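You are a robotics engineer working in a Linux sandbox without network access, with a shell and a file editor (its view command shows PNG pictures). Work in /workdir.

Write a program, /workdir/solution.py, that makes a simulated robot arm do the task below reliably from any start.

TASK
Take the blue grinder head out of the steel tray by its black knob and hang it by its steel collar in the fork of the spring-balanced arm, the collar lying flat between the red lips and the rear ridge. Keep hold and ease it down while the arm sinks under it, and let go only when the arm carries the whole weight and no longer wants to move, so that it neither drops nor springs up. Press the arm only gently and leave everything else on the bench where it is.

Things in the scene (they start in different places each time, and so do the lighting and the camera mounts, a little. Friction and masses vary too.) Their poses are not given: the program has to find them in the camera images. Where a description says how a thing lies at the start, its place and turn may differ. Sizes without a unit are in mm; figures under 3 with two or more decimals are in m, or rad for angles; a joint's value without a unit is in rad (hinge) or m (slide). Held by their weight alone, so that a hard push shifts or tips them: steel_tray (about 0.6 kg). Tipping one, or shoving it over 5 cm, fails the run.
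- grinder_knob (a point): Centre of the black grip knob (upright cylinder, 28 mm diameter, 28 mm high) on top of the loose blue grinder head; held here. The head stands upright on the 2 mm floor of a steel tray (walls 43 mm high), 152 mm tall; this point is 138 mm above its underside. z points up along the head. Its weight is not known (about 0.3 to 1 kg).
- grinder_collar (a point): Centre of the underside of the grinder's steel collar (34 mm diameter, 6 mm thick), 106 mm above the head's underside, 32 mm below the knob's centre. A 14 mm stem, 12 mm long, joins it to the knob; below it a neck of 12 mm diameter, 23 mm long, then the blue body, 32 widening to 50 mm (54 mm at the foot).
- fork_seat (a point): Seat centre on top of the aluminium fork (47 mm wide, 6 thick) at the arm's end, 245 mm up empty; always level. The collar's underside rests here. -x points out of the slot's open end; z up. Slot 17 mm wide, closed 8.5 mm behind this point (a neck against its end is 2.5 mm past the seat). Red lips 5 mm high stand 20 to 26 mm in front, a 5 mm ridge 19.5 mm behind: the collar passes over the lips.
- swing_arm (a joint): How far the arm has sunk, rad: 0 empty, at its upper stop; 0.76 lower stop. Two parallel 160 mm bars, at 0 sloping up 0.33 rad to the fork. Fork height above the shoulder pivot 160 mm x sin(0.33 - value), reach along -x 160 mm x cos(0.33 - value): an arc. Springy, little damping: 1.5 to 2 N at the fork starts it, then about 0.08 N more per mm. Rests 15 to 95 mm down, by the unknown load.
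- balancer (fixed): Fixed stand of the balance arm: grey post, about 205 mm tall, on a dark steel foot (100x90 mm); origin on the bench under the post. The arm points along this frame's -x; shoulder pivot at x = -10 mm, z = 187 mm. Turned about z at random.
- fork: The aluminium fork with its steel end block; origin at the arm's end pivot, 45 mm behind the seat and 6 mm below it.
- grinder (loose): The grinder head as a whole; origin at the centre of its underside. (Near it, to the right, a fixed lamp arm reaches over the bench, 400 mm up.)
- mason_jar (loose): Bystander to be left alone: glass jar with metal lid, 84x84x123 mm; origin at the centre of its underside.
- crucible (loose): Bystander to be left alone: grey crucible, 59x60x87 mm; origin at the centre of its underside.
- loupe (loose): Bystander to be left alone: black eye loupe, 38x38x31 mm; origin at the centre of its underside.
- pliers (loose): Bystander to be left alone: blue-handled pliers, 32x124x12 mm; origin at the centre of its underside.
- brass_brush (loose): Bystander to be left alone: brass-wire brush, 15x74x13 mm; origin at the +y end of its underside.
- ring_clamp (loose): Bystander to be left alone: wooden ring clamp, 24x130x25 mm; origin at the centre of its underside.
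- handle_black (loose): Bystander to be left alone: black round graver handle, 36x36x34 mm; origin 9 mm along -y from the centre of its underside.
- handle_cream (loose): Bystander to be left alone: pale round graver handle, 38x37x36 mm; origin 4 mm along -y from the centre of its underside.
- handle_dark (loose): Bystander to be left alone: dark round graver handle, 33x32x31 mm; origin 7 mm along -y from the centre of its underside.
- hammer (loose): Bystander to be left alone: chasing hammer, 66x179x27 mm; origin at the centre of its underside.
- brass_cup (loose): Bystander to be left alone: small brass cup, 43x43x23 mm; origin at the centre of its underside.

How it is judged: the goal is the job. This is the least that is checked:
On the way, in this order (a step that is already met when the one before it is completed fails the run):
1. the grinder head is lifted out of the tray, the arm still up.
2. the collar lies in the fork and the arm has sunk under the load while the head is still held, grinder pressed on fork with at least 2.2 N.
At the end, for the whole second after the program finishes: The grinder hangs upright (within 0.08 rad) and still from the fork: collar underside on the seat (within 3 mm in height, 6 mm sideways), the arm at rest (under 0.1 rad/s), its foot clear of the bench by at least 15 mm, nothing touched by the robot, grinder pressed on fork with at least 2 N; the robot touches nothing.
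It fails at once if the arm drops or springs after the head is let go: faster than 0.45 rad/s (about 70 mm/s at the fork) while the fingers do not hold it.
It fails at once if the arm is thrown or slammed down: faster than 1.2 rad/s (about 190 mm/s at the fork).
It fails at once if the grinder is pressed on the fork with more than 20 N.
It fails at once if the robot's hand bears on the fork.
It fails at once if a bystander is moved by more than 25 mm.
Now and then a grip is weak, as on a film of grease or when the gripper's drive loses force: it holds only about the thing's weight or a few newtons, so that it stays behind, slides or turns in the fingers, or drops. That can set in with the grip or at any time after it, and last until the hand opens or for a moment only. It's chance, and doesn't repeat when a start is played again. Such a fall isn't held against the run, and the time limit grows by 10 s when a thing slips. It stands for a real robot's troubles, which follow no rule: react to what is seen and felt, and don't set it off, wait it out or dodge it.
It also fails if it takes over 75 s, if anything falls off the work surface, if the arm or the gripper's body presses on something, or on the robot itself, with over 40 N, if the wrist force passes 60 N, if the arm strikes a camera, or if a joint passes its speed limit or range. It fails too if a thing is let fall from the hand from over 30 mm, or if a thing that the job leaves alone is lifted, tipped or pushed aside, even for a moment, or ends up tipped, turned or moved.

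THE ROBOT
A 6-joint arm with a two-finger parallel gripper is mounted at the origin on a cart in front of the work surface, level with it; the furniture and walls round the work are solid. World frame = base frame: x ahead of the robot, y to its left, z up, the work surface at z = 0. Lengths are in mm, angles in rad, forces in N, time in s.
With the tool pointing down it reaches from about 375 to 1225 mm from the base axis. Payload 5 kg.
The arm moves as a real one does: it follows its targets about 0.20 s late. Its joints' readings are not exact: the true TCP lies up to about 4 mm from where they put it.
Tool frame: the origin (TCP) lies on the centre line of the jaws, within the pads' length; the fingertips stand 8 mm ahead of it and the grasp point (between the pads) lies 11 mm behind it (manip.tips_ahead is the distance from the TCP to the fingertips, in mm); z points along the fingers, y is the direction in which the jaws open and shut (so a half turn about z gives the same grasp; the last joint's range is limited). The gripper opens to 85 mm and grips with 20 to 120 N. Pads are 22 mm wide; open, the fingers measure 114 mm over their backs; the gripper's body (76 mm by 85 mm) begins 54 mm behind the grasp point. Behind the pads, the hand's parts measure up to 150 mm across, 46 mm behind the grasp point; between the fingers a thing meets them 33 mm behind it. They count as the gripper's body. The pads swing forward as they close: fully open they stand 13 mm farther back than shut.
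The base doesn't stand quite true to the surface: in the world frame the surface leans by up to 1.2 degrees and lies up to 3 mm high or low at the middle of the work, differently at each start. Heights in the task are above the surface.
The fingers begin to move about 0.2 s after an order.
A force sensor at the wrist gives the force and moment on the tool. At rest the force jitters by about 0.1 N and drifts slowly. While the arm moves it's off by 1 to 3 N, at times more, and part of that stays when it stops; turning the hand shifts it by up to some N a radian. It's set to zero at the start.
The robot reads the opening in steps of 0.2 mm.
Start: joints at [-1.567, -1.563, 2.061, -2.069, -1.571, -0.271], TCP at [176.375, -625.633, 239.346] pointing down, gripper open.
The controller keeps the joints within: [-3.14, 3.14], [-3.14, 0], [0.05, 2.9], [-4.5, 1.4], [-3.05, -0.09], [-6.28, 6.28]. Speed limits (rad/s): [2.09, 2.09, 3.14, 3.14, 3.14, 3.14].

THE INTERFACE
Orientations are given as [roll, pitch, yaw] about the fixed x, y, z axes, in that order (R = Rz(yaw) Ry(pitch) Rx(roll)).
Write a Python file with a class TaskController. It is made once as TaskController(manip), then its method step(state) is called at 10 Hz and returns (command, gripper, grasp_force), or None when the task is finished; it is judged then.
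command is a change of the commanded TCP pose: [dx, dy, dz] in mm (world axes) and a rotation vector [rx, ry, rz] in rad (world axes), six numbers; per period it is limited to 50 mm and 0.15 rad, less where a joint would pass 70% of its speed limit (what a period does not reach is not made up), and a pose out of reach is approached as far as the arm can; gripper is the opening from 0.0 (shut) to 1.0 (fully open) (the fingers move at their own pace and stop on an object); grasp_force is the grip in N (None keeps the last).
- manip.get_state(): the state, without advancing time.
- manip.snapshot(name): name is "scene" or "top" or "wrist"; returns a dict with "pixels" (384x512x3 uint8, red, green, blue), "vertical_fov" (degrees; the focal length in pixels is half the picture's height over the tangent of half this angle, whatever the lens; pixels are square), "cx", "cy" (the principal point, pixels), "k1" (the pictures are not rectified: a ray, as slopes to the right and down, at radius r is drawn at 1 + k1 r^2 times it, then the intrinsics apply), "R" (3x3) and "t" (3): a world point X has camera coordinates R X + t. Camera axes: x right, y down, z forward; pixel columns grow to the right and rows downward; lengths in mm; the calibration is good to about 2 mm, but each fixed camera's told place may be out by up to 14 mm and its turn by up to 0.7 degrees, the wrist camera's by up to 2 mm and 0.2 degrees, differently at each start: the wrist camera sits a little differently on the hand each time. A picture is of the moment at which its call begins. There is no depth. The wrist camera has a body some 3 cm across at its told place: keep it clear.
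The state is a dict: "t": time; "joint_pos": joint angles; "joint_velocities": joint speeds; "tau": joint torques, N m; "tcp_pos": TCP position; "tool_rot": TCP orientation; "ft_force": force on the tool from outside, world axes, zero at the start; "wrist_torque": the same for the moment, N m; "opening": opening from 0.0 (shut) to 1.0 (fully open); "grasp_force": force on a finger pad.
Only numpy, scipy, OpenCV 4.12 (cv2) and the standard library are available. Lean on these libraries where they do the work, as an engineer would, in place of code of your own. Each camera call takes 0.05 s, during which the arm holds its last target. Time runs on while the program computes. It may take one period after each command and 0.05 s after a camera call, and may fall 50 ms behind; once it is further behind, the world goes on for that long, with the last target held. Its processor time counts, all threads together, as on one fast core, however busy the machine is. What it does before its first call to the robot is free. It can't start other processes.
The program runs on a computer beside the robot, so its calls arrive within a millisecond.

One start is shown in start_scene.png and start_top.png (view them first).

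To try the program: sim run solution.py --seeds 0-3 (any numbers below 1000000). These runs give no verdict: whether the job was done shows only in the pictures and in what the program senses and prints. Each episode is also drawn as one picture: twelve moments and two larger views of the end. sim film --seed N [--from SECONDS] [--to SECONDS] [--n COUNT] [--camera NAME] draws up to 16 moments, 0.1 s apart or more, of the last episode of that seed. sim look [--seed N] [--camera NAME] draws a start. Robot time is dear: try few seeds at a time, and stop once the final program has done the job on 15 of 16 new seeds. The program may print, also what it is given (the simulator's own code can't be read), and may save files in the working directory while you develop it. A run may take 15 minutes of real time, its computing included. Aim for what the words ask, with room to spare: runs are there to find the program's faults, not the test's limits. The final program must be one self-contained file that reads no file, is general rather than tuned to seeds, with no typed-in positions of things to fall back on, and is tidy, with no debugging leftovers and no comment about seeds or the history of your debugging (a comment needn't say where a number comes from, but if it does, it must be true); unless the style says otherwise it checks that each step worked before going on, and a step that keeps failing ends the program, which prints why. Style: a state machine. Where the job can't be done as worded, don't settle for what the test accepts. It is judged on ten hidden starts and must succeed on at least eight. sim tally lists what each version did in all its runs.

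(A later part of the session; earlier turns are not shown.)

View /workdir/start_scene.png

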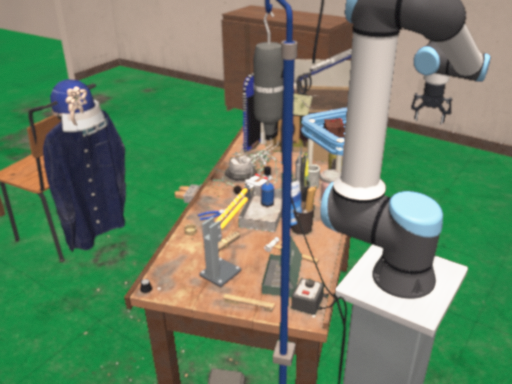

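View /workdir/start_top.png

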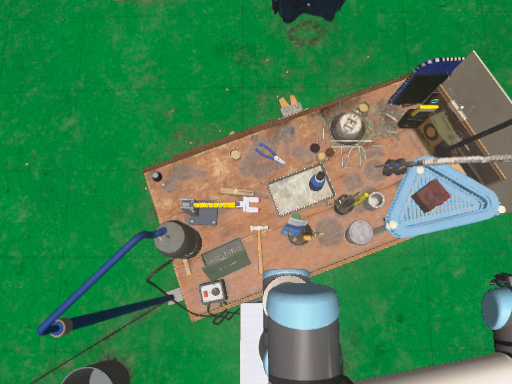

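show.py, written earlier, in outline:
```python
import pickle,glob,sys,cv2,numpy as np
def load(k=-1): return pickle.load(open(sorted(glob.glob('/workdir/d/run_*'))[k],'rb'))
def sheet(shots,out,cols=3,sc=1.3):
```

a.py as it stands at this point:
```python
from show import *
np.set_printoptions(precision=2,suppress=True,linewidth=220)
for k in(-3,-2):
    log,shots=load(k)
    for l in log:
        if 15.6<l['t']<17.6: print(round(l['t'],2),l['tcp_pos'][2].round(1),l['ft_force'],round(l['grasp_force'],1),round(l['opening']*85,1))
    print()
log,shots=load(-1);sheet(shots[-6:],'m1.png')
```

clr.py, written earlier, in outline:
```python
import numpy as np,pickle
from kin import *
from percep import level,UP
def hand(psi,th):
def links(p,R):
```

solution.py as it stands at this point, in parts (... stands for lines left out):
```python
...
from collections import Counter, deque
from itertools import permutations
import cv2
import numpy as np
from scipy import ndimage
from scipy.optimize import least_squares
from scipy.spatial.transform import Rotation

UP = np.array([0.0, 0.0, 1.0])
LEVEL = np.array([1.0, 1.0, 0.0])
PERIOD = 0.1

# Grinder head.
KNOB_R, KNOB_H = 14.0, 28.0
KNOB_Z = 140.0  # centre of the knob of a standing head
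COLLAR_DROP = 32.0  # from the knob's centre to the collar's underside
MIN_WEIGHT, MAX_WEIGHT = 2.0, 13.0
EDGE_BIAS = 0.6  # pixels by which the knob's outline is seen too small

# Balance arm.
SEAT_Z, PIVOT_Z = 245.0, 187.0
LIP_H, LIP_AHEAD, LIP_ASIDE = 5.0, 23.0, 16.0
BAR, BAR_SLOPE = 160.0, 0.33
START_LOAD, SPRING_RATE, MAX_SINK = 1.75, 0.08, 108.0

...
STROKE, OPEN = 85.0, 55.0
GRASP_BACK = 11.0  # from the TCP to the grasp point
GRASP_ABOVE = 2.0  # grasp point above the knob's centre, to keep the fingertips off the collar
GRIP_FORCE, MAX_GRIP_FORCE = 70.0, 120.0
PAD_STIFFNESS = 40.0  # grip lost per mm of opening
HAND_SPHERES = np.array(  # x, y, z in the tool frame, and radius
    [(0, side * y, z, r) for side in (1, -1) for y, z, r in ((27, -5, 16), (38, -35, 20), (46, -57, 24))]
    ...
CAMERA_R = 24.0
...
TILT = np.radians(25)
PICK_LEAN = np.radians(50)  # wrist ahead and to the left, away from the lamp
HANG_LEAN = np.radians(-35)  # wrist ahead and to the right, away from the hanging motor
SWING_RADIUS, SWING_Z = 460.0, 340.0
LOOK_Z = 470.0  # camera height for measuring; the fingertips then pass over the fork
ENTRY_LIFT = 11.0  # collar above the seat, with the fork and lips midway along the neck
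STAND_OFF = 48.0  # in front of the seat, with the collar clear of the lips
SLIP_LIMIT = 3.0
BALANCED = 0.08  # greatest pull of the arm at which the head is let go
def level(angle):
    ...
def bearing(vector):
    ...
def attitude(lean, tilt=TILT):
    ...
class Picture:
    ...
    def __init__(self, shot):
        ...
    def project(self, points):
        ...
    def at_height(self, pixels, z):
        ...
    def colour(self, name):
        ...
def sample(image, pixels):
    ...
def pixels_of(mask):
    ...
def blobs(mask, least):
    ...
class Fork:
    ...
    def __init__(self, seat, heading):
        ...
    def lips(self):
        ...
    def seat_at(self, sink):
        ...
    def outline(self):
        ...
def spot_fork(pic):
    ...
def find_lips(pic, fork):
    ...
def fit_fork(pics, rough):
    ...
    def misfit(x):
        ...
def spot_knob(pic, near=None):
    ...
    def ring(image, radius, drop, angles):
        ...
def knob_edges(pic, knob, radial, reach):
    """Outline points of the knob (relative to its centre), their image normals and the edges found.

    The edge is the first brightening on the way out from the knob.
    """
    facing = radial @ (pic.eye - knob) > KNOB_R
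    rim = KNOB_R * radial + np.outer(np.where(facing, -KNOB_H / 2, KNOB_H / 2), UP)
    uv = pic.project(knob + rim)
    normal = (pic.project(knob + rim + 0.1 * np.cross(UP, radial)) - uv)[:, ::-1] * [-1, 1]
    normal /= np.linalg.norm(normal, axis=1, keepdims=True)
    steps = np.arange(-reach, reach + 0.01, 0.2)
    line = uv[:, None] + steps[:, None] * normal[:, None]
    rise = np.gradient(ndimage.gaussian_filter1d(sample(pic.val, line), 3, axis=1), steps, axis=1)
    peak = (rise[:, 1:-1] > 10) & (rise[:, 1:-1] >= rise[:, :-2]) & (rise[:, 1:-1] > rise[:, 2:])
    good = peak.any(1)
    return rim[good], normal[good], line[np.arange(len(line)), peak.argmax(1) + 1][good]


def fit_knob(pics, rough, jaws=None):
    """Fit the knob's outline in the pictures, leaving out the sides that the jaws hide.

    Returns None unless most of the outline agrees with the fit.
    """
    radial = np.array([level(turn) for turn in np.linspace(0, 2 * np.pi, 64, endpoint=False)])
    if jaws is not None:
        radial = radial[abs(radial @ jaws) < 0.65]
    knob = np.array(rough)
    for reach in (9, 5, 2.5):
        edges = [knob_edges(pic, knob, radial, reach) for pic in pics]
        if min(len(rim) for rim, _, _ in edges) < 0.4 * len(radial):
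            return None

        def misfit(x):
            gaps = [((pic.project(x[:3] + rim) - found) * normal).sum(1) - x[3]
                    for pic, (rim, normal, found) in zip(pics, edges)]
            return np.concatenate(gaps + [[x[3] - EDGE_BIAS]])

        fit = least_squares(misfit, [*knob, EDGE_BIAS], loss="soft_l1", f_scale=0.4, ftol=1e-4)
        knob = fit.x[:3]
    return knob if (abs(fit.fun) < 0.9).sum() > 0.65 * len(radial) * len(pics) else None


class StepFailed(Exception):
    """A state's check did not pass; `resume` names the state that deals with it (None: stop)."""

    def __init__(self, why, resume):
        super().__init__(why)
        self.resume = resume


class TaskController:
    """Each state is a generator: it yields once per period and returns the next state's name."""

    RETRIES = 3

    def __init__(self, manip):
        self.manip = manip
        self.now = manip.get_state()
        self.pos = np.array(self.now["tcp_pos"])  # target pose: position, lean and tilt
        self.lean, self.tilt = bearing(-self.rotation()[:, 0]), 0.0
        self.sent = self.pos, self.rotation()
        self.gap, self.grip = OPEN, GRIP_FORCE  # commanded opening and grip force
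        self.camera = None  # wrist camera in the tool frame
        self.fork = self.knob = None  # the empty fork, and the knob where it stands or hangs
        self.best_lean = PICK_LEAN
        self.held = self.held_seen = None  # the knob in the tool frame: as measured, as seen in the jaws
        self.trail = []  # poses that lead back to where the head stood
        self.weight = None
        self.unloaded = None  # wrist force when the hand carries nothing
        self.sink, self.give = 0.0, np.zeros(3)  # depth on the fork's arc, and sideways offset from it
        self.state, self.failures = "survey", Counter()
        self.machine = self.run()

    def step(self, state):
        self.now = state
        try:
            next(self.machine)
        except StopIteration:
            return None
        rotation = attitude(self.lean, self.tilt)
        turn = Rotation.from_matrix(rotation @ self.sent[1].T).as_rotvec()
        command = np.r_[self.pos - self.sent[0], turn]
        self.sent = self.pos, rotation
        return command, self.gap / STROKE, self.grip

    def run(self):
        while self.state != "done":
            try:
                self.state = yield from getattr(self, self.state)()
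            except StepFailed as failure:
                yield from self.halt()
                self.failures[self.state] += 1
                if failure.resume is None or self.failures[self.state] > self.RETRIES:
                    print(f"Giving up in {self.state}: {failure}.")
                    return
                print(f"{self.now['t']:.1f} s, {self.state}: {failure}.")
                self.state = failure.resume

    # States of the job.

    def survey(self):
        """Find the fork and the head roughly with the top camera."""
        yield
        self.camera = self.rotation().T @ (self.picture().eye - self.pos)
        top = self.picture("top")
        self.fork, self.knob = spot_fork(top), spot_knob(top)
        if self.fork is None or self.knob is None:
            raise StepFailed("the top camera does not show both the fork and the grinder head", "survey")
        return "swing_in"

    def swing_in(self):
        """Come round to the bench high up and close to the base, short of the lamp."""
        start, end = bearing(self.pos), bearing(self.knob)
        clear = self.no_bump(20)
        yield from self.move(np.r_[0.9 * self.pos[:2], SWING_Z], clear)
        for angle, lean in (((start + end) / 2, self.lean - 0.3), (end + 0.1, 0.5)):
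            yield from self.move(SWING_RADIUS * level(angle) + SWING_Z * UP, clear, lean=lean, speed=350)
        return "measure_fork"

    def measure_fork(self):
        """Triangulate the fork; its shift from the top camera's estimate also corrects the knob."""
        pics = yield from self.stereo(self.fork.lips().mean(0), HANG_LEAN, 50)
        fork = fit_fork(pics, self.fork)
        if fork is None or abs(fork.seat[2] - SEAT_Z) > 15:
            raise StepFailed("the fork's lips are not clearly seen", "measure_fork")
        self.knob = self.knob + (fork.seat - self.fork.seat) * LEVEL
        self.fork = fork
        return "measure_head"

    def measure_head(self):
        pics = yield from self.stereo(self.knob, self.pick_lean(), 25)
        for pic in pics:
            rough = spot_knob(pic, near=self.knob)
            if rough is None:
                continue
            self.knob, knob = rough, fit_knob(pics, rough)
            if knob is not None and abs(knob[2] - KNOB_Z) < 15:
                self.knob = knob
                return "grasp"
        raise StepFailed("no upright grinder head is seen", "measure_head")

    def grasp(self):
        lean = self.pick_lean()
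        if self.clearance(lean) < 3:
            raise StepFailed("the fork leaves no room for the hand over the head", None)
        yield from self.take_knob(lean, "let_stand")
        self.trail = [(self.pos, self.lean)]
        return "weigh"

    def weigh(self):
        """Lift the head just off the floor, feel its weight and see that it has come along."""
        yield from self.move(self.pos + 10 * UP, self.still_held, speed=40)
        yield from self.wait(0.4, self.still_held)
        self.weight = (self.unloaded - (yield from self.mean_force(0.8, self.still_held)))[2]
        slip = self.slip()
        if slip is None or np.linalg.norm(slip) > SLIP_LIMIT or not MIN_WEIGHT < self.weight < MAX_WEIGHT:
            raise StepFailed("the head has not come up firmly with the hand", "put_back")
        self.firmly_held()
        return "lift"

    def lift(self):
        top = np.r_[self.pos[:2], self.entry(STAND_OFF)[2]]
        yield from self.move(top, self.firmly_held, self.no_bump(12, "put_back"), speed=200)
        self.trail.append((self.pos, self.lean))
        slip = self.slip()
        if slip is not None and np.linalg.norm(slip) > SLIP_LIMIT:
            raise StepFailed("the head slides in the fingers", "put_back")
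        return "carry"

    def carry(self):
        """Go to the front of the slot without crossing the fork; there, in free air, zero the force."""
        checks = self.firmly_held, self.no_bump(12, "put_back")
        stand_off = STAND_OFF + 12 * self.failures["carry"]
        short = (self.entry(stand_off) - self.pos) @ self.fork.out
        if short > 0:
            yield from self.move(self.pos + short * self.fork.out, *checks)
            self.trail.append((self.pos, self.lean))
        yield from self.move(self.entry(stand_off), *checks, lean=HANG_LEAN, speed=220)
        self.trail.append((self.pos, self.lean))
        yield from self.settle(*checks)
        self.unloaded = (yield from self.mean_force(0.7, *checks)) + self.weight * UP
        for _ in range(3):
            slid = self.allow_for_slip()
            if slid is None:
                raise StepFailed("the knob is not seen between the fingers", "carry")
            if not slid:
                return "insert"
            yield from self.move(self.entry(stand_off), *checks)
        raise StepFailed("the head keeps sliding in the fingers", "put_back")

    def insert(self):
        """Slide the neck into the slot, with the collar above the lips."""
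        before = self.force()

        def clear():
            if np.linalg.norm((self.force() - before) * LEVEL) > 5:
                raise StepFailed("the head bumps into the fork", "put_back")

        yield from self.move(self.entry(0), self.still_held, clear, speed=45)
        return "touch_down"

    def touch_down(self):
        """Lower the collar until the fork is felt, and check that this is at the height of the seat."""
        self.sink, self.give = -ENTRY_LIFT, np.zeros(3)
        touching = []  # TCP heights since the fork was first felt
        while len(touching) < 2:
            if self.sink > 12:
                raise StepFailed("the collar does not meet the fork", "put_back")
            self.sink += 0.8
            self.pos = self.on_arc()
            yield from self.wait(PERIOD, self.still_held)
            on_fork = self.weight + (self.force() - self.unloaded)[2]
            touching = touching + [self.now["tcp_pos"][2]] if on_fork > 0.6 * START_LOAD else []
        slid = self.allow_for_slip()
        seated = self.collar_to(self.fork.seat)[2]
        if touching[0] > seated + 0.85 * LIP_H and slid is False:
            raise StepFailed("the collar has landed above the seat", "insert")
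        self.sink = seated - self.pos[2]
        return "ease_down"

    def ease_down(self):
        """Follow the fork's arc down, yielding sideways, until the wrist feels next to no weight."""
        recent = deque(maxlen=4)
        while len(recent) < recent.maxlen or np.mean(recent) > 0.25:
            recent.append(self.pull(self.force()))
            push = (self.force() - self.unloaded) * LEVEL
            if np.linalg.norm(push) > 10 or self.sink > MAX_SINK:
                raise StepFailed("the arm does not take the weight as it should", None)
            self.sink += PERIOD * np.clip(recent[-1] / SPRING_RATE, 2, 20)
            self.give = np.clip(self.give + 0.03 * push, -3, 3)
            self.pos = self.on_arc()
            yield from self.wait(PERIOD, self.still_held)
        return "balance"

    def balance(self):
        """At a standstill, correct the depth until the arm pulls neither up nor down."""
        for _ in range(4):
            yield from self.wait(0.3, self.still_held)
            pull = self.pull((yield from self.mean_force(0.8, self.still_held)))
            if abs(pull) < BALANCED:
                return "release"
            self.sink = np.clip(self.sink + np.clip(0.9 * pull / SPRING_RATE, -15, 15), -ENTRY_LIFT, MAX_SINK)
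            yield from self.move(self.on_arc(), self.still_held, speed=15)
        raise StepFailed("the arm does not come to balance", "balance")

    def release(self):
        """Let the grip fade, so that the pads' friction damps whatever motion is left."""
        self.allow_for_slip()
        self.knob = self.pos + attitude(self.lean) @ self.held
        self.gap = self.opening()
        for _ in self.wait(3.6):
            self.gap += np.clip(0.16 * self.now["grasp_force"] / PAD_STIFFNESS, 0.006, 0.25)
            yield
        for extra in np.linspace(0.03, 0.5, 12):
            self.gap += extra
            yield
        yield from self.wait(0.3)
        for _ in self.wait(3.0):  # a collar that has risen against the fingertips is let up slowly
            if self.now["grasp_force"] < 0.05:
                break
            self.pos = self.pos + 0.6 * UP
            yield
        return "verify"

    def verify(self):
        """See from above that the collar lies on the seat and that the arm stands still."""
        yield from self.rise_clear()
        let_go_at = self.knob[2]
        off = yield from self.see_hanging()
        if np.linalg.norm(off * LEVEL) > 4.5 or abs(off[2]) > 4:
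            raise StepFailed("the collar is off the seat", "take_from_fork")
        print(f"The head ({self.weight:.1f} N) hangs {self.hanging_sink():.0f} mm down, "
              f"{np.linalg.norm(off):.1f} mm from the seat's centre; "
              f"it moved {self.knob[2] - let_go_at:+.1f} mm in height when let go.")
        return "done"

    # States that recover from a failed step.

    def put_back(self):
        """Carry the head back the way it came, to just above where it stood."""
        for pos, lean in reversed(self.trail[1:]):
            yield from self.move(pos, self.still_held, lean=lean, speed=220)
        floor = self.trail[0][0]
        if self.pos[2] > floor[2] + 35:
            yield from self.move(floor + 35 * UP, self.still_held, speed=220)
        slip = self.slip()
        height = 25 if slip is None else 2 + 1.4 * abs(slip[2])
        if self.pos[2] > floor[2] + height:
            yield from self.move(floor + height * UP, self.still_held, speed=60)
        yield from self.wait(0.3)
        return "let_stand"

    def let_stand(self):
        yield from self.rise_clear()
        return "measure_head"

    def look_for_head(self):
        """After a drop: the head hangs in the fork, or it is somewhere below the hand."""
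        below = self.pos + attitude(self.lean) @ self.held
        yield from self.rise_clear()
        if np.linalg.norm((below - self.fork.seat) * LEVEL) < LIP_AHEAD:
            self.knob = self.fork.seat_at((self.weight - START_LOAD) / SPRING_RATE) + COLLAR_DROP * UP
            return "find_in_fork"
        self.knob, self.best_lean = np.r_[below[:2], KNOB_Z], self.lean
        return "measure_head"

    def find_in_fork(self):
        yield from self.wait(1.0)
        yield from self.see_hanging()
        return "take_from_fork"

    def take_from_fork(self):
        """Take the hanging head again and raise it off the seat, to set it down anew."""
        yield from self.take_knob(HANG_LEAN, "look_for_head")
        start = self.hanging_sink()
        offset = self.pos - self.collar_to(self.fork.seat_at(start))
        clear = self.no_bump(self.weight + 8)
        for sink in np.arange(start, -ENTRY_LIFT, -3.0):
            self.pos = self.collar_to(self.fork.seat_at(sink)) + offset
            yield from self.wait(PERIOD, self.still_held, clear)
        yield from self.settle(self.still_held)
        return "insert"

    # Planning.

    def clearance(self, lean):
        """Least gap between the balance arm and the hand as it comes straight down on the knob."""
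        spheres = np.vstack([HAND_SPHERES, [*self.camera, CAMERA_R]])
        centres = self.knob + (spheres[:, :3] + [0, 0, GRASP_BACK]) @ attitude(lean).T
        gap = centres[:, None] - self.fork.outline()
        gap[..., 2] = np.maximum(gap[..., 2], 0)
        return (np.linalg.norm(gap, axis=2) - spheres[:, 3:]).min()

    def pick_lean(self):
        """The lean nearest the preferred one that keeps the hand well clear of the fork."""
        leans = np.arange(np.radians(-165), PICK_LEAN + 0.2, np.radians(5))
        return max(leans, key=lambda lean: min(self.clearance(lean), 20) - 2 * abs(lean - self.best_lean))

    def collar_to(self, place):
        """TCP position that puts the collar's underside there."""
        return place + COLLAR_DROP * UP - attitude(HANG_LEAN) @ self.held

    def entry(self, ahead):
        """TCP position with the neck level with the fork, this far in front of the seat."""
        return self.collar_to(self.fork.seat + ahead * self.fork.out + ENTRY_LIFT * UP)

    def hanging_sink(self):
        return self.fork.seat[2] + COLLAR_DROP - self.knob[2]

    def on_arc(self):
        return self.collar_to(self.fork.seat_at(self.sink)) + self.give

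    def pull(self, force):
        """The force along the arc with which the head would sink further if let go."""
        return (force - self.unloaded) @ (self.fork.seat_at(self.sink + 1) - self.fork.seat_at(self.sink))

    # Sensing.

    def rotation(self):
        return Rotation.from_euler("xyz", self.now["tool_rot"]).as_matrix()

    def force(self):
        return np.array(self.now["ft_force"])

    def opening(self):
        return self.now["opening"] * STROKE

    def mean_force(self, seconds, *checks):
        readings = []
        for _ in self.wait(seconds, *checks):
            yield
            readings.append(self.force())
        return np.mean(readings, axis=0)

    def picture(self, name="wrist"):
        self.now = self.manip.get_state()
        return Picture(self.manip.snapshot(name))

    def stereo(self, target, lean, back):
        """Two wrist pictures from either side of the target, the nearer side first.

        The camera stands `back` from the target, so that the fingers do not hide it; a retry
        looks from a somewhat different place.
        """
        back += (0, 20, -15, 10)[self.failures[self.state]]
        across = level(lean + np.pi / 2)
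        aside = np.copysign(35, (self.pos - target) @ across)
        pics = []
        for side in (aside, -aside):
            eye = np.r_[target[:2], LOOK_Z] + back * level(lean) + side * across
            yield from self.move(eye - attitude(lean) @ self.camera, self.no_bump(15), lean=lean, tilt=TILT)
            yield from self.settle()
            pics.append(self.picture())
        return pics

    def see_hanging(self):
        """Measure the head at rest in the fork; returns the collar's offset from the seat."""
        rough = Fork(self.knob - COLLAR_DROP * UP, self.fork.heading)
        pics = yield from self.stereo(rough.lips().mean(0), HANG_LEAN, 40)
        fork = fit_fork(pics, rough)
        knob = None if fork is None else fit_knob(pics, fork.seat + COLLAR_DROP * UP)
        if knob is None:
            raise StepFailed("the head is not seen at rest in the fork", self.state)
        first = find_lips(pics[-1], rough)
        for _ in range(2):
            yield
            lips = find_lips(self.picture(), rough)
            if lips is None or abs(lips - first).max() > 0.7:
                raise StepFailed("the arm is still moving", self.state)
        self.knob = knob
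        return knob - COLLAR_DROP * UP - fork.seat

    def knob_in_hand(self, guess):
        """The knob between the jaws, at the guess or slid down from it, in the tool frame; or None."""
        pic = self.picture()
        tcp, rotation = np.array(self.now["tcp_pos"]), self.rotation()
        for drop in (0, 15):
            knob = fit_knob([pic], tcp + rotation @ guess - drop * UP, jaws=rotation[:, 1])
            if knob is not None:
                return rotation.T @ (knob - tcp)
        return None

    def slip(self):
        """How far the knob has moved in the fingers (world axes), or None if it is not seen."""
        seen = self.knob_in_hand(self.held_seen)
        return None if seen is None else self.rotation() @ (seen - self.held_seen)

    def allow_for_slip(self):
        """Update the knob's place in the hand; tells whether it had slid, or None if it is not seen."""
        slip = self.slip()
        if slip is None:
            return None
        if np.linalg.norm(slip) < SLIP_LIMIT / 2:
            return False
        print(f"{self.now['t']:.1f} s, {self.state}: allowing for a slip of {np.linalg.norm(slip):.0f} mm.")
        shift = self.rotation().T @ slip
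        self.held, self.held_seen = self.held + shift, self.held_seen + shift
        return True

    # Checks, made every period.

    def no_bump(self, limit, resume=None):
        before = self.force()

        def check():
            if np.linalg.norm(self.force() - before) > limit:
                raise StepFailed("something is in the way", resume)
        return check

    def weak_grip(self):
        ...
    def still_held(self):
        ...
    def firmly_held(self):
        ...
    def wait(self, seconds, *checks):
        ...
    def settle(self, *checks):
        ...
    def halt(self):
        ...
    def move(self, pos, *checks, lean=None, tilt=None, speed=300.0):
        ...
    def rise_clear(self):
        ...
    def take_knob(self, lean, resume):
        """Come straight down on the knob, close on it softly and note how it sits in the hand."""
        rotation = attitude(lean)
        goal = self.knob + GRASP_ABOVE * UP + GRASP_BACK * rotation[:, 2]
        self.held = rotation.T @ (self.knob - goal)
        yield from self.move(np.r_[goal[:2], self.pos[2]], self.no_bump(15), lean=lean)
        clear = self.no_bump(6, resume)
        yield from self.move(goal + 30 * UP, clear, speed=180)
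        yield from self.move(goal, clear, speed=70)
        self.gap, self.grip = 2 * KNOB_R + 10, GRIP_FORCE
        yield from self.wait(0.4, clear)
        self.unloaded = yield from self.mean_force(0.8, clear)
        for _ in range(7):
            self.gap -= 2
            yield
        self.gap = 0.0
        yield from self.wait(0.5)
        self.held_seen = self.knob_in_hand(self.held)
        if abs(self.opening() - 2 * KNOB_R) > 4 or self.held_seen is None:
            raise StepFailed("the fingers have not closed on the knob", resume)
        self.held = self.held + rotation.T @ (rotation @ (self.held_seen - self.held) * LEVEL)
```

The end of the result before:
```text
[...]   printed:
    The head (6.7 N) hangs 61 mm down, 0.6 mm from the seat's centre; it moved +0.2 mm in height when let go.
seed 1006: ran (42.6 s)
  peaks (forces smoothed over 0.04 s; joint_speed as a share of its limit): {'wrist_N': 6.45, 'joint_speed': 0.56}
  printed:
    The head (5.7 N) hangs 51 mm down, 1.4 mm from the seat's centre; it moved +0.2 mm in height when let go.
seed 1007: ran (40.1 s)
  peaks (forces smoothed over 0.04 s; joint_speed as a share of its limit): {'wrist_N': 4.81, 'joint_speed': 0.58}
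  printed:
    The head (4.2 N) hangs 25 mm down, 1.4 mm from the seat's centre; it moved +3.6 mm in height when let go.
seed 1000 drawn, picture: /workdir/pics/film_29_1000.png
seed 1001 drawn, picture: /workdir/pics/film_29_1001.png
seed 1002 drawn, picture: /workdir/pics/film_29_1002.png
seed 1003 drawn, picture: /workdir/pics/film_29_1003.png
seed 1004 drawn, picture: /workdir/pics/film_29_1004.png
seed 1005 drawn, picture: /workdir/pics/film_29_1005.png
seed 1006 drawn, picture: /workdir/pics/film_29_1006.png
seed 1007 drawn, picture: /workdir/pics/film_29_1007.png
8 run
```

```bash
cd /workdir; cat > ends.py <<'E'
import cv2,sys,numpy as np
ims=[]
for f in sys.argv[1:]:
    i=cv2.imread(f);w=i[675:,:600][120:380,120:480];s=cv2.resize(i[450:675,900:1200][60:190,80:230],(300,260),interpolation=cv2.INTER_CUBIC);x=np.hstack([w,s]);cv2.putText(x,f[-8:-4],(5,20),0,.7,(255,255,255),2);ims.append(x)
while len(ims)%3: ims.append(ims[0]*0)
cv2.imwrite('m1.png',np.vstack([np.hstack(ims[i:i+3]) for i in range(0,len(ims),3)]))
E
python3 ends.py pics/film_29_100?.png; sim film --seed 1007 --from 29 --to 35 --n 16 --camera wrist
```

View /workdir/m1.png

```text
picture: /workdir/pics/part_1_1007.png
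```

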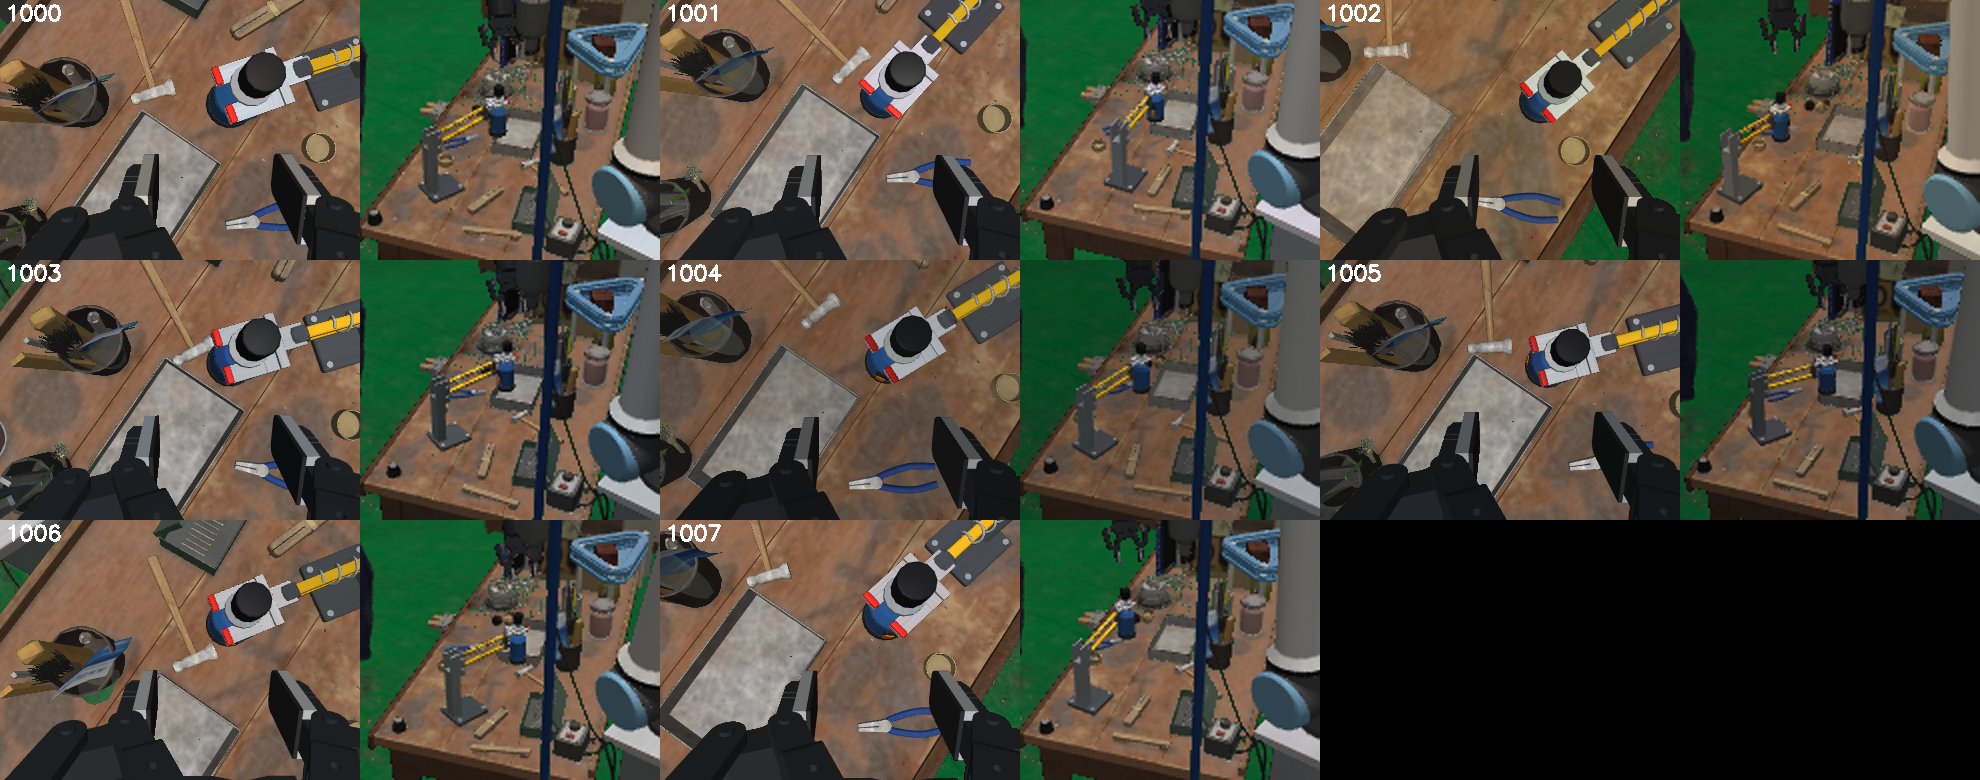

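View /workdir/pics/part_1_1007.png

```bash
cd /workdir; sim run solution.py --seeds 1008-1015
```

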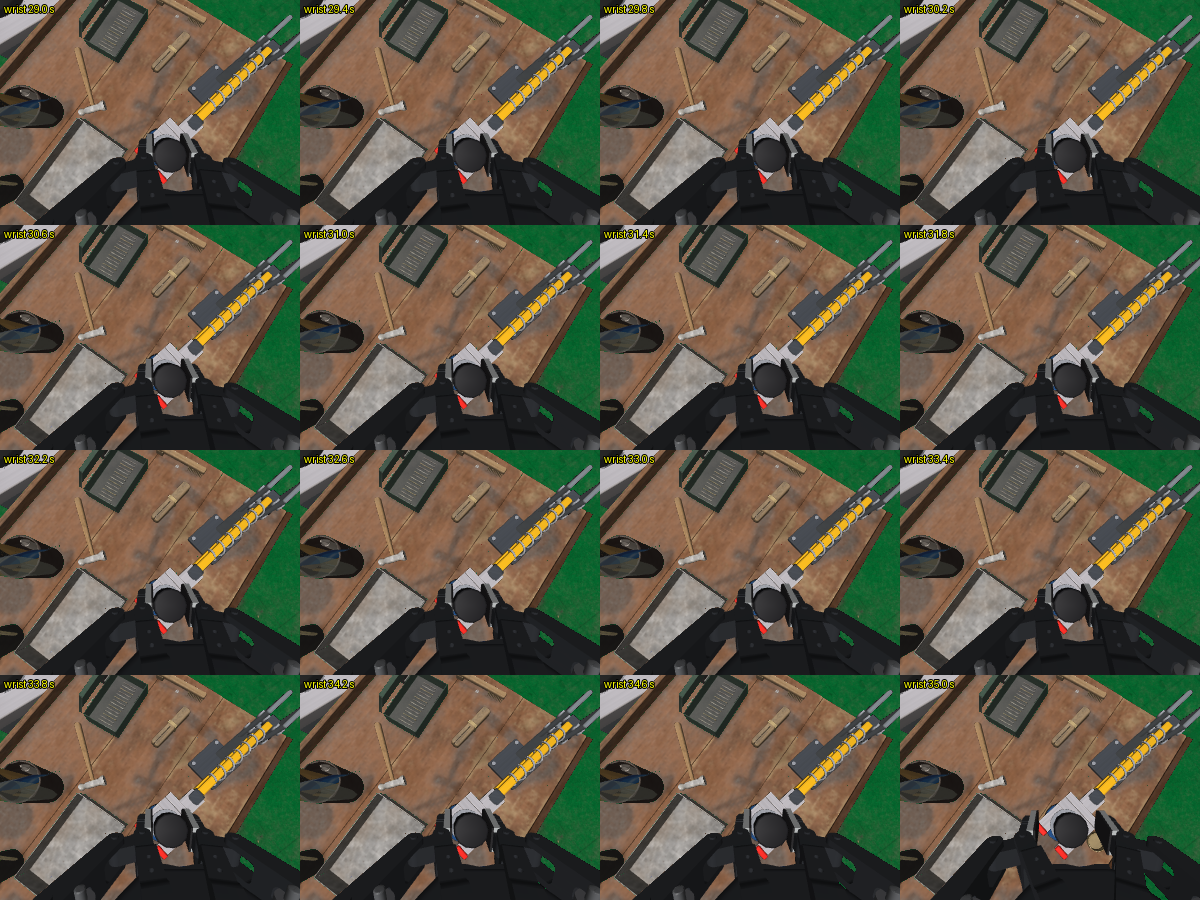

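```text
seed 1008: ran (40.2 s)
  peaks (forces smoothed over 0.04 s; joint_speed as a share of its limit): {'wrist_N': 5.49, 'joint_speed': 0.57}
  printed:
    The head (4.8 N) hangs 38 mm down, 1.6 mm from the seat's centre; it moved -2.6 mm in height when let go.
seed 1009: ran (44.1 s)
  peaks (forces smoothed over 0.04 s; joint_speed as a share of its limit): {'wrist_N': 9.05, 'joint_speed': 0.56}
  printed:
    The head (8.3 N) hangs 80 mm down, 1.4 mm from the seat's centre; it moved +1.2 mm in height when let go.
seed 1010: ran (42.6 s)
  peaks (forces smoothed over 0.04 s; joint_speed as a share of its limit): {'wrist_N': 8.67, 'joint_speed': 0.57}
  printed:
    The head (7.9 N) hangs 77 mm down, 1.1 mm from the seat's centre; it moved +0.9 mm in height when let go.
seed 1011: ran (94.95 s)
  peaks (forces smoothed over 0.04 s; joint_speed as a share of its limit): {'wrist_N': 5.55, 'joint_speed': 0.57}
  printed:
    16.6 s, grasp: the fingers have not closed on the knob.
    26.3 s, grasp: the fingers have not closed on the knob.
    36.0 s, grasp: the fingers have not closed on the knob.
    47.5 s, weigh: the head has not come up firmly with the hand.
    59.4 s, weigh: the head has not come up firmly with the hand.
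    The head (4.9 N) hangs 38 mm down, 0.5 mm from the seat's centre; it moved -0.1 mm in height when let go.
seed 1012: ran (38.6 s)
  peaks (forces smoothed over 0.04 s; joint_speed as a share of its limit): {'wrist_N': 4.5, 'joint_speed': 0.58}
  printed:
    The head (4.0 N) hangs 26 mm down, 1.4 mm from the seat's centre; it moved -1.9 mm in height when let go.
seed 1013: ran (42.0 s)
  peaks (forces smoothed over 0.04 s; joint_speed as a share of its limit): {'wrist_N': 5.64, 'joint_speed': 0.55}
  printed:
    The head (5.1 N) hangs 40 mm down, 0.6 mm from the seat's centre; it moved +1.4 mm in height when let go.
seed 1014: ran (43.1 s)
  peaks (forces smoothed over 0.04 s; joint_speed as a share of its limit): {'wrist_N': 7.47, 'joint_speed': 0.57}
  printed:
    The head (6.6 N) hangs 63 mm down, 1.8 mm from the seat's centre; it moved -2.2 mm in height when let go.
seed 1015: ran (41.7 s)
  peaks (forces smoothed over 0.04 s; joint_speed as a share of its limit): {'wrist_N': 5.57, 'joint_speed': 0.55}
  printed:
    The head (4.9 N) hangs 39 mm down, 1.0 mm from the seat's centre; it moved +0.5 mm in height when let go.
seed 1008 drawn, picture: /workdir/pics/film_37_1008.png
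seed 1009 drawn, picture: /workdir/pics/film_37_1009.png
seed 1010 drawn, picture: /workdir/pics/film_37_1010.png
seed 1011 drawn, picture: /workdir/pics/film_37_1011.png
seed 1012 drawn, picture: /workdir/pics/film_37_1012.png
seed 1013 drawn, picture: /workdir/pics/film_37_1013.png
seed 1014 drawn, picture: /workdir/pics/film_37_1014.png
seed 1015 drawn, picture: /workdir/pics/film_37_1015.png
8 run
```

```bash
cd /workdir; (cat solution.py wrap.txt; echo "    RETRIES=0") > dev.py; sim run dev.py --seeds 1011 | head -6; cat > a.py <<'E'
from solution import *
from show import *
np.set_printoptions(precision=2,suppress=True,linewidth=220)
log,shots=load();V=log[0]['V'];s=[x for x in shots if x['tag'].startswith('grasp')][0];st=s['st'];print(st['opening']*85)
R=Rotation.from_euler('xyz',st['tool_rot']).as_matrix();k=st['tcp_pos']+R@V['held'];p=Picture(s)
radial = np.array([level(turn) for turn in np.linspace(0, 2 * np.pi, 64, endpoint=False)]);radial=radial[abs(radial@R[:,1])<.65]
im=cv2.resize(p.rgb[205:335,230:350,::-1],None,fx=8,fy=8,interpolation=cv2.INTER_CUBIC)
rim,n,f=knob_edges(p,k,radial,9)
for u in f: cv2.circle(im,tuple(np.int32((u-[230,205]+.5)*8)),3,(0,0,255),-1)
for u in p.project(k+rim): cv2.circle(im,tuple(np.int32((u-[230,205]+.5)*8)),3,(0,255,0),-1)
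cv2.imwrite('m1.png',im);c=p.project(k).astype(int);print(p.val[c[1]-45:c[1]+45,c[0]])
E
python3 a.py
```

View /workdir/m1.png

```text
seed 1011: ran (17.85 s)
  peaks (forces smoothed over 0.04 s; joint_speed as a share of its limit): {'wrist_N': 4.47, 'joint_speed': 0.57}
  printed:
    Giving up in grasp: the fingers have not closed on the knob.
    lean=0.87 grip=70.0 knob=[582.85 -63.16 137.37] best_lean=0.87 held=[-0.85  0.   -9.19] unloaded=[ 0.05 -0.15  0.16] sink=0.0 give=[0. 0. 0.] seat=[395.35 184.27 243.77] heading=-1.89
    survey@0.0 swing_in@0.1 measure_fork@4.1 measure_head@7.5 grasp@11.2
26.125058548009367
[205 209 212 212 199 157 142 157 160 160 159 161 161 162 155 192 227 226 226 200 122  70  87 100 110 114 116 113 114 114 113 114 112 113 112 112 112 112 112 110 111 108 109 110 109 110 109 109 108 109 105 105 106 105
 104 102 104 101 100 100  98  98  97  95  95  93  94  91  91  89  89  89  86  86  84  86  80  67  54  62  82  69  68  69  69  68  65  79 132 171]
```

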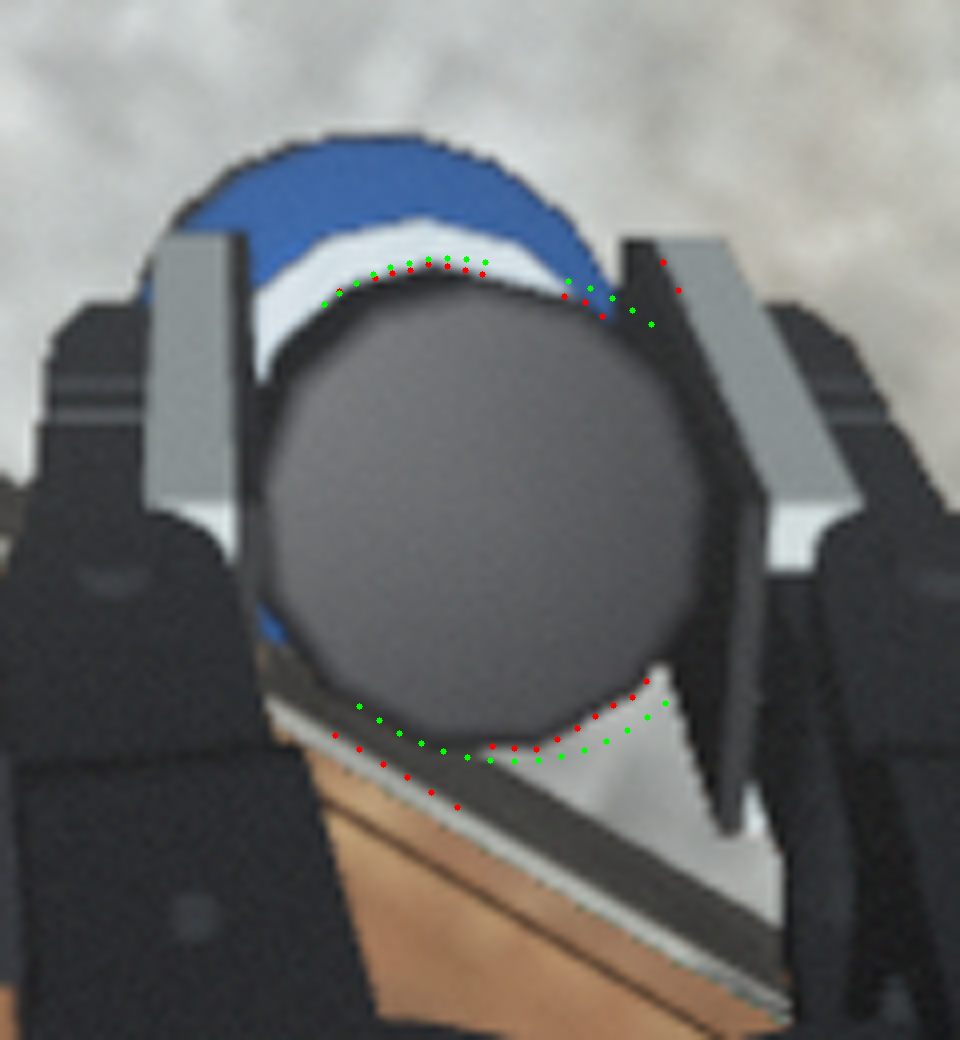

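```bash
cd /workdir; python3 - <<'E'
s=open('solution.py').read()
def rep(a,b):
    global s
    assert s.count(a)==1,(s.count(a),a);s=s.replace(a,b)
rep("EDGE_BIAS = 0.6  # pixels by which the knob's outline is seen too small\n","OUTLINE_R = 13.45  # the knob's radius as its edges show in the wrist pictures\n")
rep("    rim = KNOB_R * radial + np.outer","    rim = OUTLINE_R * radial + np.outer")
a=s.index("def fit_knob(");b=s.index("class StepFailed")
s=s[:a]+'''def fit_outline(pics, rough, radial, reaches):
    """Fit the knob's centre to its edges; returns it and the rim points that agree with it."""
    knob = np.array(rough)
    for reach in reaches:
        edges = [knob_edges(pic, knob, radial, reach) for pic in pics]
        if min(len(rim) for rim, _, _ in edges) < 8:
            return knob, np.empty((0, 3))

        def misfit(x):
            """x[3], kept small, is by how many pixels the outline is seen too small."""
            gaps = [((pic.project(x[:3] + rim) - found) * normal).sum(1) - x[3]
                    for pic, (rim, normal, found) in zip(pics, edges)]
            return np.concatenate(gaps + [x[3:]])

        fit = least_squares(misfit, [*knob, 0], loss="cauchy", f_scale=reach / 5, ftol=1e-4)
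        knob = fit.x[:3]
    return knob, np.vstack([rim for rim, _, _ in edges])[abs(fit.fun[:-1]) < 0.9]


def fit_knob(pics, rough):
    """Triangulate the free knob; None unless most of its outline agrees."""
    knob, agreed = fit_outline(pics, rough, AROUND, (9, 5, 2.5))
    return knob if len(agreed) > 0.6 * len(AROUND) * len(pics) else None


def fit_held_knob(pic, guess, jaws):
    """The knob between the jaws, at the guess or slid down from it; None unless both free sides show."""
    radial = AROUND[abs(AROUND @ jaws) < 0.65]
    best, most = None, 0.45 * len(radial)
    for drop in (0, 8, 17, 28):
        knob, agreed = fit_outline([pic], guess - drop * UP, radial, (4.5, 2.5))
        one_side = (agreed @ np.cross(UP, jaws) > 0).sum()
        if len(agreed) > most and min(one_side, len(agreed) - one_side) >= 5:
            best, most = knob, len(agreed)
        if most > 0.8 * len(radial):
            break
    return best


'''+s[b:]
rep("PERIOD = 0.1\n","AROUND = np.array([(np.cos(a), np.sin(a), 0.0) for a in np.linspace(0, 2 * np.pi, 64, endpoint=False)])\nPERIOD = 0.1\n")
a=s.index("    def knob_in_hand(");b=s.index("    # Checks, made every period.")
s=s[:a]+'''    def slip(self):
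        """How far the knob has moved in the fingers (world axes), or None if it is not seen."""
        pic = self.picture()
        expected = self.now["tcp_pos"] + self.rotation() @ self.held + self.seen_high * UP
        knob = fit_held_knob(pic, expected, self.rotation()[:, 1])
        return None if knob is None else knob - expected

    def seen_to_slide(self):
        slip = self.slip()
        return slip is not None and slip[2] < -SLIP_LIMIT

    def allow_for_slip(self):
        """Update the knob's place in the hand; tells whether it had slid, or None if it is not seen."""
        slip = self.slip()
        if slip is None:
            return None
        slid = bool(np.linalg.norm(slip) > SLIP_LIMIT / 2)
        if slid:
            print(f"{self.now['t']:.1f} s, {self.state}: allowing for a slip of {np.linalg.norm(slip):.0f} mm.")
        self.held = self.held + self.rotation().T @ (slip if slid else slip * LEVEL)
        return slid

'''+s[b:]
rep("        self.held = self.held_seen = None  # the knob in the tool frame: as measured, as seen in the jaws\n","        self.held = None  # the knob in the tool frame\n        self.seen_high = 0.0  # how much higher than that it looks between the jaws\n")
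rep("        self.held = rotation.T @ (self.knob - goal)\n","        self.held, self.seen_high = rotation.T @ (self.knob - goal), 0.0\n")
a=s.index("        self.held_seen = self.knob_in_hand(self.held)")
s=s[:a]+'''        if abs(self.opening() - 2 * KNOB_R) > 4:
            raise StepFailed("the fingers have not closed on the knob", resume)
        shift = self.slip()
        if shift is not None:
            self.held, self.seen_high = self.held + rotation.T @ (shift * LEVEL), np.clip(shift[2], -3, 3)
'''
rep('''        slip = self.slip()
        if slip is None or np.linalg.norm(slip) > SLIP_LIMIT or not MIN_WEIGHT''','''        if self.seen_to_slide() or not MIN_WEIGHT''')
rep('''        slip = self.slip()
        if slip is not None and np.linalg.norm(slip) > SLIP_LIMIT:
''','''        if self.seen_to_slide():
''')
open('solution.py','w').write(s)
E
cat > inhand.py <<'E'
from solution import *
import solution,glob,time
from show import *
np.set_printoptions(precision=1,suppress=True,linewidth=250)
def var(px,k):
    x=px/255.;x={0:x,1:x*.75,3:x*.8+.2}[k];return np.uint8(np.clip(x,0,1)*255)
tm=0
for i in range(2,len(glob.glob('d/run_*'))):
    log,shots=load(i);V=log[0]['V']
    if 'held' not in V: continue
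    for kk in (0,3):
      o=[]
      for s in shots:
        st=s['st']
        if s['cam']!='wrist' or st['opening']>.35: continue
        R=Rotation.from_euler('xyz',st['tool_rot']).as_matrix();k=st['tcp_pos']+R@np.array([-.85,0,-9.19]);t=time.time()
        q=fit_held_knob(Picture(dict(s,pixels=var(s['pixels'],kk))),k,R[:,1]);tm=max(tm,time.time()-t)
        o.append(s['tag'][:2]+('=NONE' if q is None else '%+.1f/%+.1f'%((q-k)@R[:,1],(q-k)[2])))
      print(i,kk,*o,'contact',V.get('contact','') and round(V['contact'],1))
print(tm)
E
python3 inhand.py; python3 regress.py | tail -n +20
python3 - <<'E'
import clr,numpy as np
from solution import *
f=Fork([395.35,184.27,243.77],-1.89)
for d in(-11,40,95): print(clr.clear(f.seat_at(d)+25*UP,attitude(HANG_LEAN)))
E
```

```text
2 0 gr-0.6/-0.5 we-0.6/-0.3 li-0.7/+0.0 ca-0.7/-0.3 contact 
2 3 gr-0.6/-0.5 we-0.6/-0.3 li-0.7/-0.0 ca-0.7/-0.3 contact 
3 0 gr-0.7/+0.3 we-0.7/+0.2 li-0.7/+0.2 ca-0.8/+0.5 contact 
3 3 gr-0.7/+0.3 we-0.7/+0.2 li-0.7/+0.3 ca-0.8/+0.5 contact 
4 0 gr-1.2/+0.0 we-1.1/-0.3 li-1.1/-0.2 ca-1.4/-0.1 contact 
4 3 gr-1.2/+0.0 we-1.1/-0.3 li-1.1/-0.2 ca-1.2/-0.2 contact 
5 0 gr-0.8/-0.4 we-0.7/+0.0 li-0.8/-0.0 ca-0.9/+0.1 contact 
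5 3 gr-0.8/-0.4 we-0.7/+0.0 li-0.8/-0.0 ca-0.9/+0.1 contact 
6 0 gr-1.3/-0.2 we-1.2/-0.4 li-1.3/-0.2 ca-1.4/-0.2 contact 
6 3 gr-1.3/-0.3 we-1.2/-0.5 li-1.3/-0.2 ca-1.4/-0.2 contact 
7 0 gr-0.2/+0.7 we-0.2/+0.6 li-0.1/+0.8 ca-0.2/+0.7 contact 
7 3 gr-0.2/+0.8 we-0.2/+0.6 li-0.1/+0.8 ca-0.2/+0.7 contact 
8 0 gr-1.2/-0.5 we-1.2/-0.6 li-1.4/-0.2 ca-1.5/+0.0 contact 
8 3 gr-1.2/-0.5 we-1.2/-0.6 li-1.5/-0.1 ca-1.5/+0.0 contact 
10 0 gr+0.6/-0.1 we+0.5/-0.1 li+0.6/-0.1 ca+0.4/+0.5 contact 
10 3 gr+0.6/-0.1 we+0.5/-0.1 li+0.6/-0.1 ca+0.4/+0.5 contact 
11 0 gr-1.5/-0.2 we-1.5/-0.3 li-1.5/-0.6 ca-1.7/-0.1 contact -0.7
11 3 gr-1.5/-0.2 we-1.5/-0.3 li-1.5/-0.6 ca-1.7/-0.0 contact -0.7
13 0 gr-0.6/-0.0 we-0.6/-0.2 li-0.8/+0.3 ca-0.6/+0.6 contact -0.1
13 3 gr-0.6/+0.1 we-0.6/-0.2 li-0.7/+0.1 ca-0.6/+0.5 contact -0.1
14 0 gr-1.0/-1.1 we-0.9/-0.9 li-1.0/-0.9 ca-1.1/-4.6 contact 0.7
14 3 gr-1.0/-1.1 we-0.9/-1.0 li-1.0/-0.9 ca-1.1/-4.6 contact 0.7
15 0 gr-0.6/-0.2 we-0.6/-9.5 pu-0.6/-9.5 gr-0.7/-0.5 we-0.7/-0.4 li-0.9/-0.6 ca-0.9/+0.2 to-0.8/+0.4 contact 0.1
15 3 gr-0.6/-0.2 we-0.6/-9.6 pu-0.6/-9.5 gr-0.7/-0.5 we-0.7/-0.3 li-0.9/-0.6 ca-0.8/+0.1 to-0.8/+0.4 contact 0.1
16 0 gr-0.9/-0.4 we-1.0/-0.8 li-0.9/-0.4 ca-1.1/+0.1 to-3.4/-47.5 ta-1.1/-0.1 to-1.1/-0.1 contact 0.3
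16 3 gr-0.9/-0.4 we-0.9/-0.7 li-0.9/-0.6 ca-1.1/-0.1 to-3.5/-45.8 ta-1.1/-0.2 to-1.1/-0.0 contact 0.3
17 0 gr-0.1/-1.5 we-0.1/-11.1 pu-0.1/-11.1 gr-0.0/-1.8 we-0.1/-1.9 li+0.0/-1.5 ca-0.2/-1.6 to-0.1/-2.0 contact 1.6
17 3 gr-0.1/-1.5 we-0.1/-11.1 pu-0.1/-11.1 gr-0.0/-1.7 we-0.1/-1.9 li+0.0/-1.6 ca-0.2/-1.6 to-0.0/-1.9 contact 1.6
18 0 gr+0.7/-0.4 we+0.8/-10.4 pu+0.8/-10.4 gr+0.7/-0.5 we+0.7/-0.5 pu+0.1/-43.1 gr+0.8/-1.6 we+0.8/-1.3 li+0.8/-1.9 ca+0.7/-2.1 to+0.8/-2.0 contact 1.9
18 3 gr+0.7/-0.4 we+0.8/-10.4 pu+0.8/-10.4 gr+0.7/-0.5 we+0.7/-0.5 pu+0.1/-43.1 gr+0.8/-1.4 we+0.8/-1.3 li+0.8/-1.9 ca+0.7/-1.7 to+0.8/-2.0 contact 1.9
19 0 gr-0.8/-0.1 we-0.9/+0.0 li-0.9/-0.2 contact 
19 3 gr-0.9/-0.2 we-0.9/+0.0 li-0.9/-0.2 contact 
20 0 gr-1.0/-1.4 contact 
20 3 gr-1.0/-1.4 contact 
0.1344740390777588

2 0.4/0.5/0.6 0.7/0.9/0.2 0.2/-0.4/1.1 0.4/0.5/0.4 0.7/0.9/0.3 0.8/0.8/0.7 0.05
3 0.2/-3.0/-0.8 0.5/-2.6/-1.2 -0.3/-3.7/0.0 0.5/-2.6/-1.2 -0.0/-3.1/-0.2 0.6/-2.7/-1.0 0.05
4 -0.2/1.0/0.2 0.1/1.4/0.1 -0.2/1.0/-0.4 0.1/1.4/0.1 -0.0/1.2/-0.5 0.2/1.3/0.0 0.07
5 0.1/-0.3/-0.9 0.6/0.2/-1.2 0.1/-0.7/-0.3 0.3/-0.0/-0.9 0.4/0.2/0.1 0.6/-0.2/-1.2 0.07
6 0.7/1.7/-0.1 1.1/2.1/-0.6 0.5/1.4/0.1 0.9/1.8/-0.2 0.7/1.8/-0.2 0.9/2.0/-0.3 0.04
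7 0.1/1.3/-0.1 0.6/1.9/-0.1 0.1/1.4/0.3 0.4/1.6/0.0 0.2/1.4/0.1 0.6/1.6/-0.7 0.07
8 -0.0/-0.4/-0.9 0.5/0.0/-1.4 -0.2/-0.6/-0.7 0.5/0.1/-1.1 -0.1/-0.2/-0.3 0.7/0.2/-1.3 0.06
9 None/False/None None/False/None None/False/None None/False/None None/False/None None/False/None 0.06
10 0.4/-0.3/-0.2 0.6/-0.1/-0.4 0.1/-0.5/0.1 0.4/-0.3/-0.4 0.2/-0.2/0.3 0.6/-0.3/-0.6 0.08
11 0.7/4.4/-0.4 0.7/4.5/-0.7 0.1/4.0/-0.6 0.6/4.4/-0.5 -0.0/3.5/-0.2 0.5/4.0/-1.0 0.06
12 0.1/2.8/None 0.3/2.8/None -0.1/2.6/None 0.2/2.8/None -0.1/2.2/None 0.3/2.5/None 0.06
13 0.3/0.7/0.1 0.6/1.1/-0.5 0.3/0.4/-0.1 0.5/1.0/-0.5 0.2/0.8/-0.2 0.4/0.6/-0.3 0.06
14 0.1/2.4/0.1 0.4/2.5/-0.5 0.2/2.2/0.1 0.3/2.5/-0.3 0.4/2.5/0.3 0.3/2.3/-0.3 0.04
15 0.0/2.4/0.3 0.5/3.0/-1.1 -0.0/2.4/-0.0 0.2/2.7/-0.5 0.1/2.5/0.1 0.2/2.4/-0.8 0.06
16 0.0/3.1/-0.4 0.3/3.3/-0.5 0.0/2.7/-0.3 0.4/3.4/-0.5 0.0/3.0/0.1 0.2/2.8/-0.6 0.04
17 0.0/-3.8/-0.9 0.2/-3.7/-0.9 -0.2/-4.4/-0.8 0.1/-3.8/-0.6 -0.0/-3.2/-0.8 0.4/-4.3/-1.1 0.06
18 0.0/-3.7/-0.3 -0.0/-3.7/-0.8 -0.4/-4.2/-0.2 -0.1/-3.7/-0.7 -0.2/-3.4/-0.5 0.1/-3.7/-0.8 0.09
19 0.0/2.3/None 0.3/2.5/None -0.1/2.1/None 0.0/2.3/None -0.1/2.3/None -0.1/2.0/None 0.04
20 0.0/1.2/None 0.1/1.3/None -0.1/0.5/None 0.2/1.5/None 0.1/1.5/None -0.0/1.0/None 0.03
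(14, 'w2', 'motor')
(18, 'w2', 'motor')
(16, 'w2', 'motor')
```

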